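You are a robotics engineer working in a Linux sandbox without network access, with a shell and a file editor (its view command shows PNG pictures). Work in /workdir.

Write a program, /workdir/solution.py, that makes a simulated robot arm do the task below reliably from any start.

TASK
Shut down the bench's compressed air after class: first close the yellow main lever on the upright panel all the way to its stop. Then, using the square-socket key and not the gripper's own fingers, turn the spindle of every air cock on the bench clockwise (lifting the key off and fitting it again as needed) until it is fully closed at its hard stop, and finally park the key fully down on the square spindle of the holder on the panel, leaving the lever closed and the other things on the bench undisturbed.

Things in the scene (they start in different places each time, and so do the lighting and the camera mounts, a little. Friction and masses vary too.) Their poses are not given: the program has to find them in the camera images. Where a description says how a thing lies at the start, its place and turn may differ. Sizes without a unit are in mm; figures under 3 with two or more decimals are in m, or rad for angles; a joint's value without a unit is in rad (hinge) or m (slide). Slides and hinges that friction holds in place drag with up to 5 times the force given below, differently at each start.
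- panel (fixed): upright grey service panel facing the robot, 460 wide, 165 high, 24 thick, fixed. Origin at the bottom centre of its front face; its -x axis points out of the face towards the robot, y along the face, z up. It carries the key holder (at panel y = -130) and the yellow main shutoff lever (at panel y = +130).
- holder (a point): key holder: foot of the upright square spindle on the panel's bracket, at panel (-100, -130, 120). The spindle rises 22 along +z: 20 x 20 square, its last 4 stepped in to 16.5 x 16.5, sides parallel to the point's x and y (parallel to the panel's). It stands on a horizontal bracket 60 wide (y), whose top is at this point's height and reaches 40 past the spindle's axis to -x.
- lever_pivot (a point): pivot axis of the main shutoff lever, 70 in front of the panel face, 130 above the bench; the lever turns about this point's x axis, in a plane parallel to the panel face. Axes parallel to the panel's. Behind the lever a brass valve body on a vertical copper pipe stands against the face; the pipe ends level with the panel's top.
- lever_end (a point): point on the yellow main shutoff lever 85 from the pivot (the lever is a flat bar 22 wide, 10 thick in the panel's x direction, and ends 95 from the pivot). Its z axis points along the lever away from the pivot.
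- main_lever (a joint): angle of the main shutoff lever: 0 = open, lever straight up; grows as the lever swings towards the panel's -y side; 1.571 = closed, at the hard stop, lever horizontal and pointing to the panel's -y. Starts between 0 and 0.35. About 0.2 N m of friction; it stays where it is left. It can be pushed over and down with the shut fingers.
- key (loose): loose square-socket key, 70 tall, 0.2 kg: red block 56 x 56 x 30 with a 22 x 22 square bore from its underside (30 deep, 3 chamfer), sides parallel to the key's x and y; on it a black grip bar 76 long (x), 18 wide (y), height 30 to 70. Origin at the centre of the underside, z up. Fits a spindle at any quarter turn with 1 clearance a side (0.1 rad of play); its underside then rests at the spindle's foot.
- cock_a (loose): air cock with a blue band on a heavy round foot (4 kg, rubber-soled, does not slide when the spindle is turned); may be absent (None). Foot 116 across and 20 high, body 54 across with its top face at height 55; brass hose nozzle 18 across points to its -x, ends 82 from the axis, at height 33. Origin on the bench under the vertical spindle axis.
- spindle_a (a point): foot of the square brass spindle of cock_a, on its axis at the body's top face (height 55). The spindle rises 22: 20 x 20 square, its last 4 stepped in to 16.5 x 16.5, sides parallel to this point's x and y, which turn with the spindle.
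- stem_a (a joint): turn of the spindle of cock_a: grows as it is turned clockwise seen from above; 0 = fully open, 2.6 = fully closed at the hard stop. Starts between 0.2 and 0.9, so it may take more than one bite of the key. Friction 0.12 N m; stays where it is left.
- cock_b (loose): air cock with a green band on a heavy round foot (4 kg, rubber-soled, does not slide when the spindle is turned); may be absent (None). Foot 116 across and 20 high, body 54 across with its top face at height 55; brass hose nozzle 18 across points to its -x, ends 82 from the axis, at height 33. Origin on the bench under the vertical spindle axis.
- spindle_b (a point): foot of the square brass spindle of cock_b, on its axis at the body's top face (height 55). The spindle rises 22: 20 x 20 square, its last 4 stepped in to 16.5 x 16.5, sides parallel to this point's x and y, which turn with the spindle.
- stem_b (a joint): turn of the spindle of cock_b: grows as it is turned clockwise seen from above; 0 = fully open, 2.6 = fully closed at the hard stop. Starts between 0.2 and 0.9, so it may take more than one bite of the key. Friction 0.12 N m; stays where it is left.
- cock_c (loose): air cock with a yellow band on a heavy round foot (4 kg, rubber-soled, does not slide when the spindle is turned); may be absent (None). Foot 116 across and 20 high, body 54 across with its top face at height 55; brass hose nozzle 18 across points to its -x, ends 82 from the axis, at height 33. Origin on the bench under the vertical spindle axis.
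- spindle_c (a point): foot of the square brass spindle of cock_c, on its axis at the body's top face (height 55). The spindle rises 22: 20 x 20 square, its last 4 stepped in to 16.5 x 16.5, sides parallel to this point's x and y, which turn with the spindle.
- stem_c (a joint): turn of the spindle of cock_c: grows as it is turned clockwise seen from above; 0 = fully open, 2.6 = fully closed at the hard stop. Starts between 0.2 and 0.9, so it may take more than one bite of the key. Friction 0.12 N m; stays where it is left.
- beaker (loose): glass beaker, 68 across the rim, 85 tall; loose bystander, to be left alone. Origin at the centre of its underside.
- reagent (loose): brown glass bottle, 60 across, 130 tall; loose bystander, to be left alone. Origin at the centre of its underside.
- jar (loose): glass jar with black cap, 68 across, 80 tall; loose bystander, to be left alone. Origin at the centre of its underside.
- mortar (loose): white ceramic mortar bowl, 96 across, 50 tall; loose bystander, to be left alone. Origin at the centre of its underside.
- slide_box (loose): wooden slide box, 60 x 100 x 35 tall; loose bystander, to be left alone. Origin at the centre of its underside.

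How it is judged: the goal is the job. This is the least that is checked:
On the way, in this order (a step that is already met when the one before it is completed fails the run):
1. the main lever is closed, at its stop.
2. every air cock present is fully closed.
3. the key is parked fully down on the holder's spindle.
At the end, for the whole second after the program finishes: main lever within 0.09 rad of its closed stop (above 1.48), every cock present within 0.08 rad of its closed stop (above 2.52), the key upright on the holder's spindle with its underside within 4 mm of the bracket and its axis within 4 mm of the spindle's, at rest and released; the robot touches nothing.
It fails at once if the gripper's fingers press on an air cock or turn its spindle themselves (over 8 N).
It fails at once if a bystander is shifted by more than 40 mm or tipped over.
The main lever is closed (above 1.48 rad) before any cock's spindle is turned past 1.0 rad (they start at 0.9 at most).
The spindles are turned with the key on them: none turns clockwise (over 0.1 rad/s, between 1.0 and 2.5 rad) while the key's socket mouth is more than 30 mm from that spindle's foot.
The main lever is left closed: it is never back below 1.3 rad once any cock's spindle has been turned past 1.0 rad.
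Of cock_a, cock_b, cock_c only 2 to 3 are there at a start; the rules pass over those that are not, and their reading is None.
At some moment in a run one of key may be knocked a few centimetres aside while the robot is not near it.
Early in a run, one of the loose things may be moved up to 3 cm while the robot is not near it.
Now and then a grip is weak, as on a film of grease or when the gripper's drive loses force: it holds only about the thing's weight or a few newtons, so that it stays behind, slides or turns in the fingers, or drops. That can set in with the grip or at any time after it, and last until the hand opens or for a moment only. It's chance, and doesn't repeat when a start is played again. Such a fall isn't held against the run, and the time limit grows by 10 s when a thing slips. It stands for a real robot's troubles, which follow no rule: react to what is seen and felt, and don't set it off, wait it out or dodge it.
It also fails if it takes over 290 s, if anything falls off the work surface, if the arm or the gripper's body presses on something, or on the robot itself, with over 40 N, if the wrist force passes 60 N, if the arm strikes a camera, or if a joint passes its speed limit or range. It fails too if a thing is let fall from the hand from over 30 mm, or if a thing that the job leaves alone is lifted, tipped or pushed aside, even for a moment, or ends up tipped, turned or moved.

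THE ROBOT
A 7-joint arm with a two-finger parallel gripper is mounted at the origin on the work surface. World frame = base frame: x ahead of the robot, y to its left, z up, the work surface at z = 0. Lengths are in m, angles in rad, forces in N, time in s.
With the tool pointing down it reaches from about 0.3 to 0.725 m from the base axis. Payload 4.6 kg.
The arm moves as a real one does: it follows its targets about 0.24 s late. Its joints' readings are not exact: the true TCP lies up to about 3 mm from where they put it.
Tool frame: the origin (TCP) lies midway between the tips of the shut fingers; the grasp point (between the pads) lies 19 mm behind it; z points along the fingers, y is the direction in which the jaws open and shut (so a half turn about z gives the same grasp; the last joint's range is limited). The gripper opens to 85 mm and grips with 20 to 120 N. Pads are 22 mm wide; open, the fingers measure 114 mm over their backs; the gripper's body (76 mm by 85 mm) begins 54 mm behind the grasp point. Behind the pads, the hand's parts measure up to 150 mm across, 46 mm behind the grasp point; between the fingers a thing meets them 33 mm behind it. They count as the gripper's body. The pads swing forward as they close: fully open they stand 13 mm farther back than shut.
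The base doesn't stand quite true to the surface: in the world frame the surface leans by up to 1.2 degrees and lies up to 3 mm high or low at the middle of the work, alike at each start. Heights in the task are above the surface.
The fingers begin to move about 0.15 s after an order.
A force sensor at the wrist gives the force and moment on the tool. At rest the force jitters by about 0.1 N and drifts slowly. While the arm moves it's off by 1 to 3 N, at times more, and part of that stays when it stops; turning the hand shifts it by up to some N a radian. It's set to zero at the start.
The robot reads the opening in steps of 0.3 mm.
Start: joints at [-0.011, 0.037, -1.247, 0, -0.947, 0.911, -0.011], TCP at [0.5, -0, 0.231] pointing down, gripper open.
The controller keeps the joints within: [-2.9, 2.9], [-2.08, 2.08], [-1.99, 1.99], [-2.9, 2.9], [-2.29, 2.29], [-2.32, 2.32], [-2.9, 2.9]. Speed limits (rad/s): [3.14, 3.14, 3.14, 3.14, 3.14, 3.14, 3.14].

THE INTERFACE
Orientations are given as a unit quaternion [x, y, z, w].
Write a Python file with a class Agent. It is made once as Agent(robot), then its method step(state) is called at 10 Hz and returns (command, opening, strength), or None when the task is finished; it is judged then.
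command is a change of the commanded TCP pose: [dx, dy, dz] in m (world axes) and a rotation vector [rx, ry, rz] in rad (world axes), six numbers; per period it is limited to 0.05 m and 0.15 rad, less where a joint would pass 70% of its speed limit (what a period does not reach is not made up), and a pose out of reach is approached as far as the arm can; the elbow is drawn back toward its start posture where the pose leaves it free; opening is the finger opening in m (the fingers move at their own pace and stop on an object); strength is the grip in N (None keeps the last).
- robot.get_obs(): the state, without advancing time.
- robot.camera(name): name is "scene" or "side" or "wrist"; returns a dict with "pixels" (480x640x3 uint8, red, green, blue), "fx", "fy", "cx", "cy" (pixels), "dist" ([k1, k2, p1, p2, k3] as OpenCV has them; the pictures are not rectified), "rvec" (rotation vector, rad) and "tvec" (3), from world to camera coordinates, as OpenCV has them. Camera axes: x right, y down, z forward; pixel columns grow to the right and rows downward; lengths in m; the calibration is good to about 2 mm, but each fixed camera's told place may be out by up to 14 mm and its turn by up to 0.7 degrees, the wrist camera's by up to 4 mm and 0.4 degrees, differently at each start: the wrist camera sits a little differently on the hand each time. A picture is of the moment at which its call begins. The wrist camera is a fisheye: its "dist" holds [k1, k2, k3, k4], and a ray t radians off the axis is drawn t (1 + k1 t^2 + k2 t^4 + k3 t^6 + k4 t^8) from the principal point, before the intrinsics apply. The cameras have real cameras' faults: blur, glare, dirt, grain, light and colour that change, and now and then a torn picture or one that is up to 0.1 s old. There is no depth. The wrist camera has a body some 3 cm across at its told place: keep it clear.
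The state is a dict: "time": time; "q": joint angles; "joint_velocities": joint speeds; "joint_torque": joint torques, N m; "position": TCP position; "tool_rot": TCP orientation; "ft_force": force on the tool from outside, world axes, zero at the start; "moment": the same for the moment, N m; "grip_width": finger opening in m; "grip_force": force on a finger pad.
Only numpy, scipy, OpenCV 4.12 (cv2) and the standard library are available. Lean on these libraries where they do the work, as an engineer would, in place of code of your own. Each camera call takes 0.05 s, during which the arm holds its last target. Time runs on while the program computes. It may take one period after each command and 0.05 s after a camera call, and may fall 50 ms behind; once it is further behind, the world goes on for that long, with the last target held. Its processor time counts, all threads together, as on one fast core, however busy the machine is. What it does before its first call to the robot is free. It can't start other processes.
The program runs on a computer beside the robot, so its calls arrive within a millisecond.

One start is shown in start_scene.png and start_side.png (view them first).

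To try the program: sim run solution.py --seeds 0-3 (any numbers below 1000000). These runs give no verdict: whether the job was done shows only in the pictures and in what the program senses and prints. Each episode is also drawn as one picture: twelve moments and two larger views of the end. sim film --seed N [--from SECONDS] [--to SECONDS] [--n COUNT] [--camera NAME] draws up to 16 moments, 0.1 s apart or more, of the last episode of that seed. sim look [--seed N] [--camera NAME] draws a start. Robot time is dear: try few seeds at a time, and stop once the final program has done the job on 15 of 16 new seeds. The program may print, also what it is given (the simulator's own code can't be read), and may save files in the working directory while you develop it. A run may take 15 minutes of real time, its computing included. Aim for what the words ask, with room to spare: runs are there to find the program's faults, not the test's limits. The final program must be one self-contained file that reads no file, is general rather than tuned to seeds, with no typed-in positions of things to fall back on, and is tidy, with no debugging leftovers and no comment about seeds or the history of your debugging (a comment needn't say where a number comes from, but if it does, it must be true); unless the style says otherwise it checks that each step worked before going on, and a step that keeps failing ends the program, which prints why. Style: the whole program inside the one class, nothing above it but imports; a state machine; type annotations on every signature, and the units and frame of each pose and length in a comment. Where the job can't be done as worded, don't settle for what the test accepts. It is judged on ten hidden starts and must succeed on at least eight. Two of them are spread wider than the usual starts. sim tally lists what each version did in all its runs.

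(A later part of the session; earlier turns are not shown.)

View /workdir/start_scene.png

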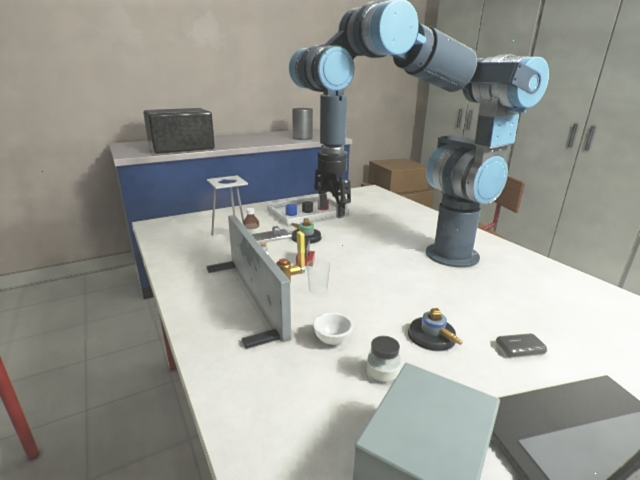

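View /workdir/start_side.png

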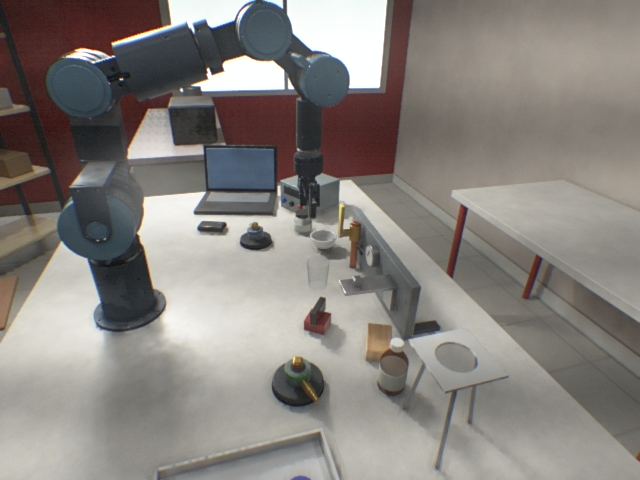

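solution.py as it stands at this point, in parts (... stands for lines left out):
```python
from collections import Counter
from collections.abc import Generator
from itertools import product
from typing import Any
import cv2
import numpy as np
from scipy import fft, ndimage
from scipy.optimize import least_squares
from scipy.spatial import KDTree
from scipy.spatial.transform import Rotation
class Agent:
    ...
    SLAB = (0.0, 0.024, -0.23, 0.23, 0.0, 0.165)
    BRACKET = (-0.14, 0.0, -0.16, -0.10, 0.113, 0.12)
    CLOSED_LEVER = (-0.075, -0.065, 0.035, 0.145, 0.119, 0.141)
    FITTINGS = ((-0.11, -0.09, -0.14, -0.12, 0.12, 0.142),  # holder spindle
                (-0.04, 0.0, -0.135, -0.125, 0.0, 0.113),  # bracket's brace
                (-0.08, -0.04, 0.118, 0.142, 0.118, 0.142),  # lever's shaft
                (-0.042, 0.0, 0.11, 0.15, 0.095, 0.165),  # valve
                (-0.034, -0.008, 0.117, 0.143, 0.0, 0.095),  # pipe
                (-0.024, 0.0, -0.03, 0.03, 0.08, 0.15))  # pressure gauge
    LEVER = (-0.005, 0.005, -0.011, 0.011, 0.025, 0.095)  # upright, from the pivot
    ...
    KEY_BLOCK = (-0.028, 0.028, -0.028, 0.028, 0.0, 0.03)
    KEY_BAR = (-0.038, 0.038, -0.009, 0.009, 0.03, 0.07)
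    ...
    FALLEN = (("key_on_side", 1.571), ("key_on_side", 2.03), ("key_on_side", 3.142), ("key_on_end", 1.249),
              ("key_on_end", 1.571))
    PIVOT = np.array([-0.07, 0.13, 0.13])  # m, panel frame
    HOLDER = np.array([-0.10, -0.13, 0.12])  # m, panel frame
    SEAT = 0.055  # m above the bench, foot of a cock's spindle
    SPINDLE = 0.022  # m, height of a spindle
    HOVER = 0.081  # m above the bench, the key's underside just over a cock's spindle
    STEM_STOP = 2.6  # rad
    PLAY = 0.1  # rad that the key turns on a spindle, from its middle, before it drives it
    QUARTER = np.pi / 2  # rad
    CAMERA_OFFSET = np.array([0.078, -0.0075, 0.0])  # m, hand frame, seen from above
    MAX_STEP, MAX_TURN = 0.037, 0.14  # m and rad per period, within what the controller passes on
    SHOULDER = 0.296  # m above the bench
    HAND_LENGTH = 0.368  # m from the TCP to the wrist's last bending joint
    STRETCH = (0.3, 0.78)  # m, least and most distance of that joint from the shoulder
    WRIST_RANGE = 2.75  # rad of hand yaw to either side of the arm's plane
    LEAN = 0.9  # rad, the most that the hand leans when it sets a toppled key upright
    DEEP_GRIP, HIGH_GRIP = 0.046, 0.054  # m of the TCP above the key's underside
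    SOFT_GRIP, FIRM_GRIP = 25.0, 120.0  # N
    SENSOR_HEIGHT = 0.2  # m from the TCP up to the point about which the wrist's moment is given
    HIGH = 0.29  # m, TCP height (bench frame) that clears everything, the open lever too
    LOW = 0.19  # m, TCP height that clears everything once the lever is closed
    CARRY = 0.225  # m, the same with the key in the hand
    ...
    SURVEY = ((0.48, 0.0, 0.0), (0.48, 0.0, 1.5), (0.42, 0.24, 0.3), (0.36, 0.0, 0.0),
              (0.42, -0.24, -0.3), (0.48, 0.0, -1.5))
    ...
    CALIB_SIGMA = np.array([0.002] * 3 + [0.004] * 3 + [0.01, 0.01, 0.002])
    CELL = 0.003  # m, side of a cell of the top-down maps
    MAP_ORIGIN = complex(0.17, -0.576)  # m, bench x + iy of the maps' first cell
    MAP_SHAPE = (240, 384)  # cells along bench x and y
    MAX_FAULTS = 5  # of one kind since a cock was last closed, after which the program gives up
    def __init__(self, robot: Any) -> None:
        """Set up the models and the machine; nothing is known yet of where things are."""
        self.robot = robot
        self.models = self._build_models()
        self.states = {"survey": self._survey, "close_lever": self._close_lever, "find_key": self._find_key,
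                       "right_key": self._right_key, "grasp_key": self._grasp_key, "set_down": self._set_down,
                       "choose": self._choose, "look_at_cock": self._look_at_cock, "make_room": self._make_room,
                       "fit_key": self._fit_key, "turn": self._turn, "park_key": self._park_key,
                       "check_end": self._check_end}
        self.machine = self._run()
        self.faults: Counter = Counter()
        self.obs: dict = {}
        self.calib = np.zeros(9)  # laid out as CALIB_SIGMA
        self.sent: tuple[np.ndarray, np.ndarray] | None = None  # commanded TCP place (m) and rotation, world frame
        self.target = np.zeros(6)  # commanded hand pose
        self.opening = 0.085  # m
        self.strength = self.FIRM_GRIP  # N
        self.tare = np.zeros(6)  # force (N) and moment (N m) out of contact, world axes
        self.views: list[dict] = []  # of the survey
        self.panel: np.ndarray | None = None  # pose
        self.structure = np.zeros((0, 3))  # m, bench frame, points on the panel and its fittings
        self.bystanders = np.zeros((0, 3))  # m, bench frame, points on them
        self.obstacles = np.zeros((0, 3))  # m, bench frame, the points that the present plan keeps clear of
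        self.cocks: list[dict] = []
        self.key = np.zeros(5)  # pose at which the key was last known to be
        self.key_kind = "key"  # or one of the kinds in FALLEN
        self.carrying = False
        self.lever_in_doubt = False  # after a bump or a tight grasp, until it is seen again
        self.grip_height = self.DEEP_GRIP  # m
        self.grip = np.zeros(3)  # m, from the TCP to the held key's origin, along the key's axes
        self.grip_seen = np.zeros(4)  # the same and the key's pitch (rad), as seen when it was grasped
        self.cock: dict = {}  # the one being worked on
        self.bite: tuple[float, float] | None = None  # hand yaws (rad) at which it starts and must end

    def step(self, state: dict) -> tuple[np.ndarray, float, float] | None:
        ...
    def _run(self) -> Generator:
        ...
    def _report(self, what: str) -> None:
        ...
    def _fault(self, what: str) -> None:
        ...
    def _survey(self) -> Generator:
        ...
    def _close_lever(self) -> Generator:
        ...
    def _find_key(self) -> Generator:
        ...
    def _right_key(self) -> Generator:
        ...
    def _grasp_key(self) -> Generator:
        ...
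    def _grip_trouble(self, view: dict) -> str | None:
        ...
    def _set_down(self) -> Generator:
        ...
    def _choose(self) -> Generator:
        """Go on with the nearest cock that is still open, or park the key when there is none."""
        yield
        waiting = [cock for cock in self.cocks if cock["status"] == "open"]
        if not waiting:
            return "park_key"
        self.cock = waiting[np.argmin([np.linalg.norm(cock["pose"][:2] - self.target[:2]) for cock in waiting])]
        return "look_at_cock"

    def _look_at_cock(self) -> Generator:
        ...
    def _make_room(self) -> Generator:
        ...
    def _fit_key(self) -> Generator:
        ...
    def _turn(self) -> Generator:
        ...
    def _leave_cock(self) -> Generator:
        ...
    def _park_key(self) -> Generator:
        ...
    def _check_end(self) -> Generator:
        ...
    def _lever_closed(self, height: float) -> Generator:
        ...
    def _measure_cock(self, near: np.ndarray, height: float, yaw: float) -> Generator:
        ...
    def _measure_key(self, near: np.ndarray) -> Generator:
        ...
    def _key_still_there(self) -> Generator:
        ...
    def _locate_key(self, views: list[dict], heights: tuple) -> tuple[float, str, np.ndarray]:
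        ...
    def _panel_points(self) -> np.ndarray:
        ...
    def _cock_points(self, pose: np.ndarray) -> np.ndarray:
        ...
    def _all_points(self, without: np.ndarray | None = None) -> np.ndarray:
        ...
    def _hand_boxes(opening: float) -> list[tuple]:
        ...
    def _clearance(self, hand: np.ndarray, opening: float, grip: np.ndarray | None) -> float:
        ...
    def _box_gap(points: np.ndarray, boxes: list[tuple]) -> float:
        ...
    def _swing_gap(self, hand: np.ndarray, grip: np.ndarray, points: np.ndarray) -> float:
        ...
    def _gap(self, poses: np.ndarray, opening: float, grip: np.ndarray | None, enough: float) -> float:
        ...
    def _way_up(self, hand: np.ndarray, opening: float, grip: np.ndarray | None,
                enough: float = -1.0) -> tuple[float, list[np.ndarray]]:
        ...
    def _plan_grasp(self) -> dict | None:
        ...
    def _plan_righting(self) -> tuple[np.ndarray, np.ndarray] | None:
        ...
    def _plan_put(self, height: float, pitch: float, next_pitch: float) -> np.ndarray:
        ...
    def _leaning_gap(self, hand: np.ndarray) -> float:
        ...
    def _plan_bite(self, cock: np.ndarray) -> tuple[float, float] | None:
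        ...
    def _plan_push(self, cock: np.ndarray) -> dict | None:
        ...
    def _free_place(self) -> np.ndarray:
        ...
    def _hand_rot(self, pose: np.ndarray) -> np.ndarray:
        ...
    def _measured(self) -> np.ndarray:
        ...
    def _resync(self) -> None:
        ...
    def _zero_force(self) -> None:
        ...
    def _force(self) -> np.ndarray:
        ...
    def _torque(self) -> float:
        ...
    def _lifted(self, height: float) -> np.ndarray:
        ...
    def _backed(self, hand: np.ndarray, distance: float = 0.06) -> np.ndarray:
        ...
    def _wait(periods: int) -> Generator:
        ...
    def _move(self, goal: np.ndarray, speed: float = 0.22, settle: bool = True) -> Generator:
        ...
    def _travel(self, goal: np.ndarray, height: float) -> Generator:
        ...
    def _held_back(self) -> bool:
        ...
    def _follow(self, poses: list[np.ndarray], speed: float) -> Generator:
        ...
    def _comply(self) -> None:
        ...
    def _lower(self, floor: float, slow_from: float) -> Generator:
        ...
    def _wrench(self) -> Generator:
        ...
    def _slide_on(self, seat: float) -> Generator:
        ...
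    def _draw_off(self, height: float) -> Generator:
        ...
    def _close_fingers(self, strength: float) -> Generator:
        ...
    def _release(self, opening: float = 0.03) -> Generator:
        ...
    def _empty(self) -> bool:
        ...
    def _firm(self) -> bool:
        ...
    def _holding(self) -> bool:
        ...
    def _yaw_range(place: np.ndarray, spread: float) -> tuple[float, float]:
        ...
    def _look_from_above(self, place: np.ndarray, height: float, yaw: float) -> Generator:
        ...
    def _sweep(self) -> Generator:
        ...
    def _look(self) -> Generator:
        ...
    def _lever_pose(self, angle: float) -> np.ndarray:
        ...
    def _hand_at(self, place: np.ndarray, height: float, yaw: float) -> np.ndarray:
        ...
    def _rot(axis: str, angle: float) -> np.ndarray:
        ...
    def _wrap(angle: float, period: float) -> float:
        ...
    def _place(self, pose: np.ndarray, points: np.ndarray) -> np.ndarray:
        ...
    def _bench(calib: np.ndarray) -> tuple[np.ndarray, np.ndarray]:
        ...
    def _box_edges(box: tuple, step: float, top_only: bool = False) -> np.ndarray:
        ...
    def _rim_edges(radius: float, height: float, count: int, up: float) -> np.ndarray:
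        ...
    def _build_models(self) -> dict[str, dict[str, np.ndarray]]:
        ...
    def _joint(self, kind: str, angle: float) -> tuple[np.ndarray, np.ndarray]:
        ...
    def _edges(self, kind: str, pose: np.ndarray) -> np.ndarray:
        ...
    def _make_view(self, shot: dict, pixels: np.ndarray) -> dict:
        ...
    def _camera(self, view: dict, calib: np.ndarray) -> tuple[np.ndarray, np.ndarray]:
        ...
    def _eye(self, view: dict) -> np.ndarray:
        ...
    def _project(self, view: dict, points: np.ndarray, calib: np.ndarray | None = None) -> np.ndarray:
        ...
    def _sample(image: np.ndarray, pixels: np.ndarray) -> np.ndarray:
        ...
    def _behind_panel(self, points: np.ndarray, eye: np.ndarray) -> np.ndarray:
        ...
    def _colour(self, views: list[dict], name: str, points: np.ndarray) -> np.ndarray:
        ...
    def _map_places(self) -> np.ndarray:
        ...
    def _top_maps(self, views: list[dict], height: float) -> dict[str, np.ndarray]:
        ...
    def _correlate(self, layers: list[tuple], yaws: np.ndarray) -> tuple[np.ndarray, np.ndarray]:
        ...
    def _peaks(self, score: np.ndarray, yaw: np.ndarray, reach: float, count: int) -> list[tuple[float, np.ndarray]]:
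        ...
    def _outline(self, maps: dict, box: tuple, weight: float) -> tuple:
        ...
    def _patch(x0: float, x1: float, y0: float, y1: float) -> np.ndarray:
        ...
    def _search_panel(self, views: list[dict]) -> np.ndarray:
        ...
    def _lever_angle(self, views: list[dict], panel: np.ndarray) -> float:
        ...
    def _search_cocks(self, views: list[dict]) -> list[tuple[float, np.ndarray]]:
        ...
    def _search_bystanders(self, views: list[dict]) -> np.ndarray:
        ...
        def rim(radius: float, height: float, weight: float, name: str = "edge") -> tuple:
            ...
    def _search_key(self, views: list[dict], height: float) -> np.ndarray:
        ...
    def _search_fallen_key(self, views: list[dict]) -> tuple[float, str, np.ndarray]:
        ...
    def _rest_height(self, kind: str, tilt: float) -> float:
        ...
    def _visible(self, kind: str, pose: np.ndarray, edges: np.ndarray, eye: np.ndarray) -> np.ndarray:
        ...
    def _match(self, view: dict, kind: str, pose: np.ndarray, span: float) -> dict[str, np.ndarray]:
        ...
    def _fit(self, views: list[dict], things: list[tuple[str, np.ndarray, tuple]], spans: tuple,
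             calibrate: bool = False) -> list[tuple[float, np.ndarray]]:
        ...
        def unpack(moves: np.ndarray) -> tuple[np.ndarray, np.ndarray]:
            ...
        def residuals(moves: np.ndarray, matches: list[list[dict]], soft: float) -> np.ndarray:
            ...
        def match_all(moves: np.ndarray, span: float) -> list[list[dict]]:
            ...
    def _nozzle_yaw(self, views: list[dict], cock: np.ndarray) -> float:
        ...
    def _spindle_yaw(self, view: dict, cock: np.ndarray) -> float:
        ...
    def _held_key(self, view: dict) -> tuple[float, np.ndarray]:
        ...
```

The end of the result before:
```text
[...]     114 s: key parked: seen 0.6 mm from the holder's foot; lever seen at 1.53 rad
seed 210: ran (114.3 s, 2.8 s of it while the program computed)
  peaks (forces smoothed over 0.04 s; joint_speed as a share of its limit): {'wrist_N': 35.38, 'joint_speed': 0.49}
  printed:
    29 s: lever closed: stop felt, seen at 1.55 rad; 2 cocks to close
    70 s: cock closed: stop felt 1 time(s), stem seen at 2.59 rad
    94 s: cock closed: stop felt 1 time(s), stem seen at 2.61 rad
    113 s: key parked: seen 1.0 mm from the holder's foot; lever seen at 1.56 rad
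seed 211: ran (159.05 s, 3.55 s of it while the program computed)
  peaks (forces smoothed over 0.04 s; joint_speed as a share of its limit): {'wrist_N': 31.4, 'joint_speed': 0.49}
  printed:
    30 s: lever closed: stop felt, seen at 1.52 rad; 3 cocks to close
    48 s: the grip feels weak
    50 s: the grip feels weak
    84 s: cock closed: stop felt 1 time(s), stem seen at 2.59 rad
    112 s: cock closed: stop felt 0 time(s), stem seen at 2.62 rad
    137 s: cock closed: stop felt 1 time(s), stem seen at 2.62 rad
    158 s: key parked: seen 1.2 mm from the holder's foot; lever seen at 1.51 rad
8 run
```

```bash
cd /workdir && sim run solution.py --seeds 212-219 > o212.txt 2>&1; grep -v drawn o212.txt | cut -c1-170; sim tally | tail -3; cat > dev/ends.py <<'E'
import cv2,re,sys,numpy as np
T=[]
for f in sys.argv[1:]:
    for s,p in re.findall(r'seed (\d+) drawn, picture: (\S+)',open(f).read()):
        im=cv2.imread(p)[675:]; im=cv2.resize(im,None,fx=.8,fy=.8,interpolation=cv2.INTER_AREA); cv2.putText(im,s,(5,45),0,.9,(0,0,255),2); T.append(im)
cv2.imwrite('m0.png',np.vstack([np.hstack(T[i:i+2]) for i in range(0,len(T),2)]))
E
python3 dev/ends.py o204.txt; cp m0.png m1.png; python3 dev/ends.py o212.txt
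```

View /workdir/m1.png

View /workdir/m0.png

```text
seed 212: ran (117.26 s, 3.16 s of it while the program computed)
  peaks (forces smoothed over 0.04 s; joint_speed as a share of its limit): {'wrist_N': 36.19, 'joint_speed': 0.49}
  printed:
    29 s: lever closed: stop felt, seen at 1.55 rad; 2 cocks to close
    70 s: cock closed: stop felt 1 time(s), stem seen at 2.61 rad
    96 s: cock closed: stop felt 1 time(s), stem seen at 2.60 rad
    116 s: key parked: seen 0.2 mm from the holder's foot; lever seen at 1.54 rad
seed 213: stopped at 300.01 s: out of time (300.01 s, 5.9 s of it while the program computed)
  peaks (forces smoothed over 0.04 s; joint_speed as a share of its limit): {'wrist_N': 21.52, 'joint_speed': 0.49}
  printed:
    29 s: lever closed: stop felt, seen at 1.50 rad; 3 cocks to close
    67 s: cock closed: stop felt 1 time(s), stem seen at 2.60 rad
    92 s: cock closed: stop felt 1 time(s), stem seen at 2.61 rad
    116 s: cock closed: stop felt 1 time(s), stem seen at 2.60 rad
    137 s: the lever was knocked off its stop
    146 s: lever closed: stop felt, seen at 1.50 rad; 3 cocks to close
    158 s: the grip feels weak
    184 s: the lever was knocked off its stop
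    193 s: lever closed: stop felt, seen at 1.50 rad; 3 cocks to close
    228 s: the lever was knocked off its stop
    238 s: lever closed: stop felt, seen at 1.50 rad; 3 cocks to close
    273 s: the lever was knocked off its stop
    282 s: lever closed: stop felt, seen at 1.50 rad; 3 cocks to close
seed 214: ran (124.24 s, 5.34 s of it while the program computed)
  peaks (forces smoothed over 0.04 s; joint_speed as a share of its limit): {'wrist_N': 36.33, 'joint_speed': 0.49}
  printed:
    32 s: lever closed: stop felt, seen at 1.52 rad; 3 cocks to close
    49 s: the way to the key was not free
    68 s: the way to the key was not free
    86 s: the way to the key was not free
    105 s: the way to the key was not free
    123 s: the way to the key was not free
    123 s: gave up in state grasp_key: the way to the key was not free, 5 times
seed 215: ran (148.01 s, 3.61 s of it while the program computed)
  peaks (forces smoothed over 0.04 s; joint_speed as a share of its limit): {'wrist_N': 37.41, 'joint_speed': 0.52}
  printed:
    30 s: lever closed: stop felt, seen at 1.51 rad; 3 cocks to close
    72 s: cock closed: stop felt 1 time(s), stem seen at 2.62 rad
    98 s: cock closed: stop felt 1 time(s), stem seen at 2.62 rad
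    125 s: cock closed: stop felt 1 time(s), stem seen at 2.60 rad
    147 s: key parked: seen 0.5 mm from the holder's foot; lever seen at 1.50 rad
seed 216: ran (143.52 s, 4.12 s of it while the program computed)
  peaks (forces smoothed over 0.04 s; joint_speed as a share of its limit): {'wrist_N': 30.26, 'joint_speed': 0.49}
  printed:
    30 s: lever closed: stop felt, seen at 1.52 rad; 3 cocks to close
    73 s: cock closed: stop felt 1 time(s), stem seen at 2.58 rad
    97 s: cock closed: stop felt 1 time(s), stem seen at 2.58 rad
    121 s: cock closed: stop felt 1 time(s), stem seen at 2.62 rad
    142 s: key parked: seen 0.9 mm from the holder's foot; lever seen at 1.52 rad
seed 217: ran (126.73 s, 3.78 s of it while the program computed)
  peaks (forces smoothed over 0.04 s; joint_speed as a share of its limit): {'wrist_N': 28.77, 'joint_speed': 0.49}
  printed:
    29 s: lever closed: stop felt, seen at 1.53 rad; 2 cocks to close
    40 s: the key has moved
    53 s: the way to the key was not free
    69 s: the way to the key was not free
    84 s: the way to the key was not free
    99 s: the way to the key was not free
    110 s: the key has moved
    125 s: the way to the key was not free
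    125 s: gave up in state grasp_key: the way to the key was not free, 5 times
seed 218: ran (149.71 s, 4.26 s of it while the program computed)
  peaks (forces smoothed over 0.04 s; joint_speed as a share of its limit): {'wrist_N': 30.29, 'joint_speed': 0.49}
  printed:
    29 s: lever closed: stop felt, seen at 1.54 rad; 2 cocks to close
    101 s: cock closed: stop felt 1 time(s), stem seen at 2.66 rad
    127 s: cock closed: stop felt 1 time(s), stem seen at 2.61 rad
    148 s: key parked: seen 1.0 mm from the holder's foot; lever seen at 1.56 rad
seed 219: ran (111.67 s, 2.77 s of it while the program computed)
  peaks (forces smoothed over 0.04 s; joint_speed as a share of its limit): {'wrist_N': 29.64, 'joint_speed': 0.49}
  printed:
    30 s: lever closed: stop felt, seen at 1.55 rad; 2 cocks to close
    67 s: cock closed: stop felt 1 time(s), stem seen at 2.60 rad
    90 s: cock closed: stop felt 1 time(s), stem seen at 2.63 rad
    110 s: key parked: seen 0.8 mm from the holder's foot; lever seen at 1.55 rad
8 run
version 17, dev/run.py: 1 runs, on seeds 203; peak wrist force 23 N, highest fall 0 mm, largest shift of a thing to be left alone 0 mm
version 18, dev/stop.py: 1 runs, on seeds 203; peak wrist force 27 N, highest fall 0 mm, largest shift of a thing to be left alone 0 mm
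version 19, solution.py as it stands: 16 runs, on seeds 204-219; peak wrist force 38 N, highest fall 1 mm, largest shift of a thing to be left alone 25 mm
```

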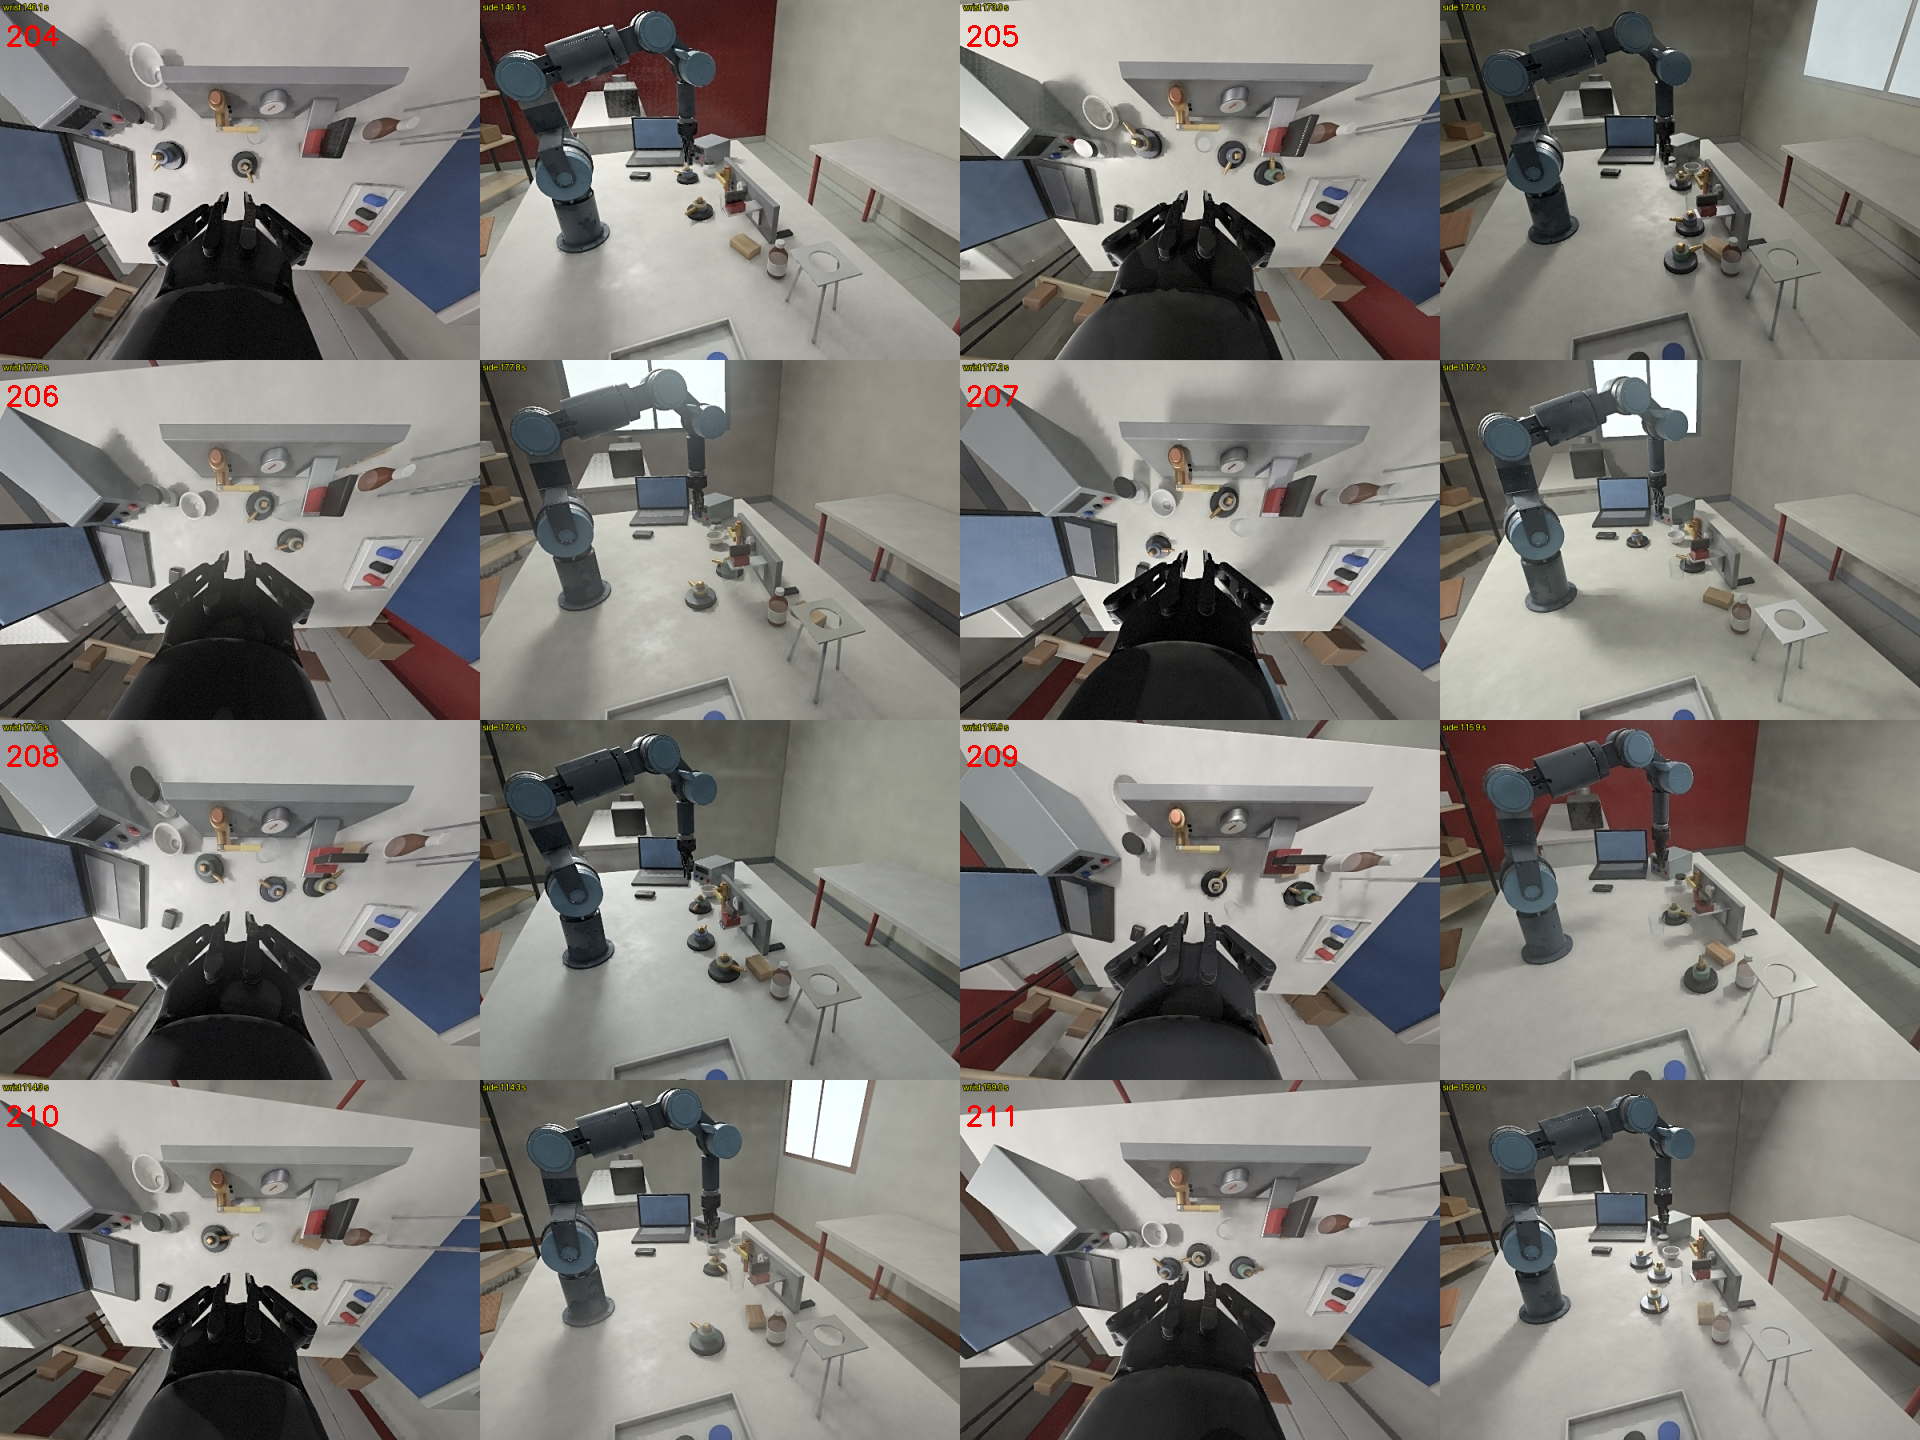

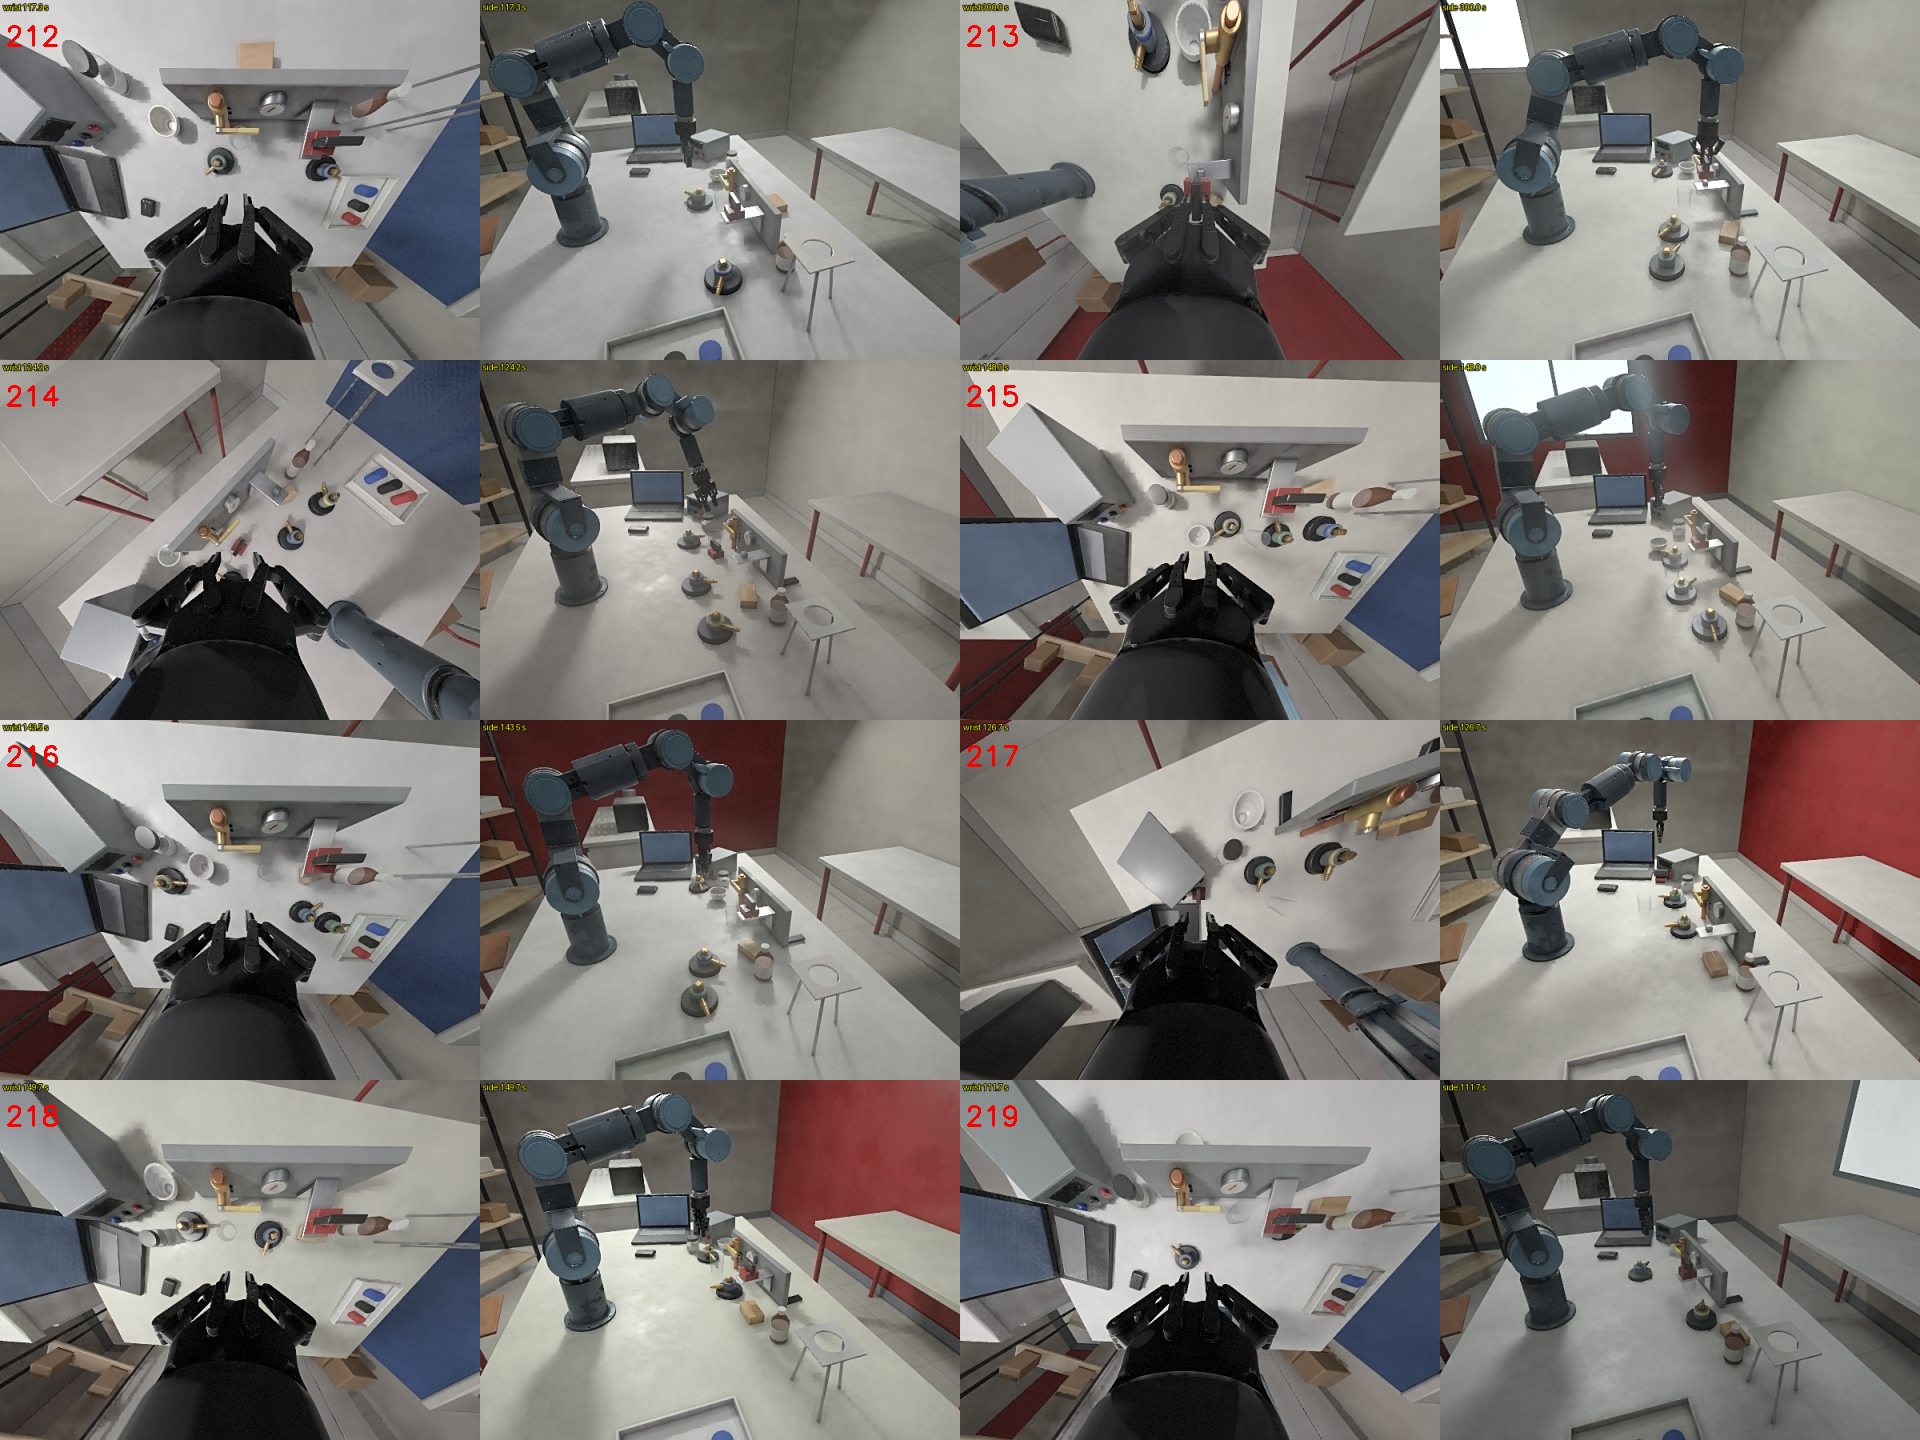

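```bash
cd /workdir && sim tally --help; sim film --help; cat > dev/stoptail2.py <<'E'

Logged=Agent
class Agent(Logged):
    def step(s,st):
        r=super().step(st)
        if r is not None and (s.faults["the way to the key was not free"]>=1 or s.tag=='look_at_cock'):
            pickle.dump((s.shots,s.log),open(s.name,'wb')); print(s.name)
            pickle.dump({k:getattr(s,k) for k in 'panel structure bystanders cocks key grip_height calib target views'.split()},open(s.name.replace('r_','state_'),'wb')); return None
        return r
E
cat dev/run.py dev/stoptail2.py > dev/stop.py; sim run dev/stop.py --seeds 214,217 | cut -c1-720; sim tally | tail -1
```

View /workdir/start_scene.png

```text
usage: sim tally [-h] [program]

positional arguments:
  program

options:
  -h, --help  show this help message and exit
usage: sim film [-h] [--seed SEED] [--from START] [--to STOP] [--n N]
                [--camera CAMERA]

options:
  -h, --help       show this help message and exit
  --seed SEED
  --from START
  --to STOP
  --n N
  --camera CAMERA
seed 214: ran (50.43 s, 2.83 s of it while the program computed)
  peaks (forces smoothed over 0.04 s; joint_speed as a share of its limit): {'wrist_N': 36.36, 'joint_speed': 0.49}
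  printed:
    0 survey -> close_lever [0.6933 0.0053 0.     0.069  0.014 ] calib [ 0.0028 -0.0015 -0.0008 -0.0033 -0.0014  0.008  -0.008  -0.0031  0.0003] cocks [[-0.281, -0.093], [-0.292, -0.327], [-0.212, 0.246]]
    31 s: lever closed: stop felt, seen at 1.53 rad; 3 cocks to close
    18 close_lever -> find_key 1.525
    31 find_key -> grasp_key [0.5602 0.0945 0.     1.7925 0.    ] (0.85, 'key', array([0.5602, 0.0945, 0.    , 1.7925, 0.    ]))
    skew {'plain': False, 'opening': np.float64(0.06095825088830434), 'grip': array([ 0.   ,  0.   , -0.046]), 'way_in': [array([ 0.5501,  0.1049,  0.225 , -0.799 , -0.4   ,  0.    ]), array([ 0.5501,  0.1049,  0.0804, -0.799 , -0.4   ,  0.    ]), array([ 0.5501,  0.1049,  0.0804, -0.799 , -0.4   ,  0.    ]), array([ 0.5602,  0.0945,  0.046 , -0.799 , -0.4   ,  0.    ])], 'way_out': [array([ 0.5602,  0.0945,  0.052 , -0.799 , -0.4   ,  0.    ]), array([ 0.5602,  0.0945,  0.052 , -0.799 , -0.4   ,  0.    ]), array([ 0.5602,  0.0945,  0.225 , -0.799 , -0.4   ,  0.    ])]}
    49 s: the way to the key was not free
    37 grasp_key -> find_key [0. 0. 0.] [0. 0. 0. 0.]
    /workdir/data/r_222908210748.pkl
seed 217: ran (54.56 s, 2.56 s of it while the program computed)
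  peaks (forces smoothed over 0.04 s; joint_speed as a share of its limit): {'wrist_N': 33.32, 'joint_speed': 0.49}
  printed:
    0 survey -> close_lever [ 0.6651 -0.0728  0.      0.0062  0.1175] calib [ 0.0034  0.0005 -0.001  -0.0043 -0.0046  0.0042 -0.0028  0.006   0.0011] cocks [[-0.133, 0.054], [-0.11, 0.299]]
    29 s: lever closed: stop felt, seen at 1.53 rad; 2 cocks to close
    14 close_lever -> find_key 1.535
    29 find_key -> grasp_key [0.5297 0.421  0.     2.8637 0.    ] (0.84, 'key', array([0.5297, 0.421 , 0.    , 2.8637, 0.    ]))
    40 s: the key has moved
    34 grasp_key -> find_key [0. 0. 0.] [0. 0. 0. 0.]
    40 find_key -> grasp_key [0.5371 0.4922 0.     2.8667 0.    ] (0.63, 'key', array([0.5371, 0.4922, 0.    , 2.8667, 0.    ]))
    53 s: the way to the key was not free
    46 grasp_key -> find_key [0. 0. 0.] [0. 0. 0. 0.]
    /workdir/data/r_222908221794.pkl
seed 214 drawn, picture: /workdir/pics/film_85_214.png
seed 217 drawn, picture: /workdir/pics/film_85_217.png
2 run
version 20, dev/stop.py: 2 runs, on seeds 214,217; peak wrist force 36 N, highest fall 0 mm, largest shift of a thing to be left alone 2 mm
```

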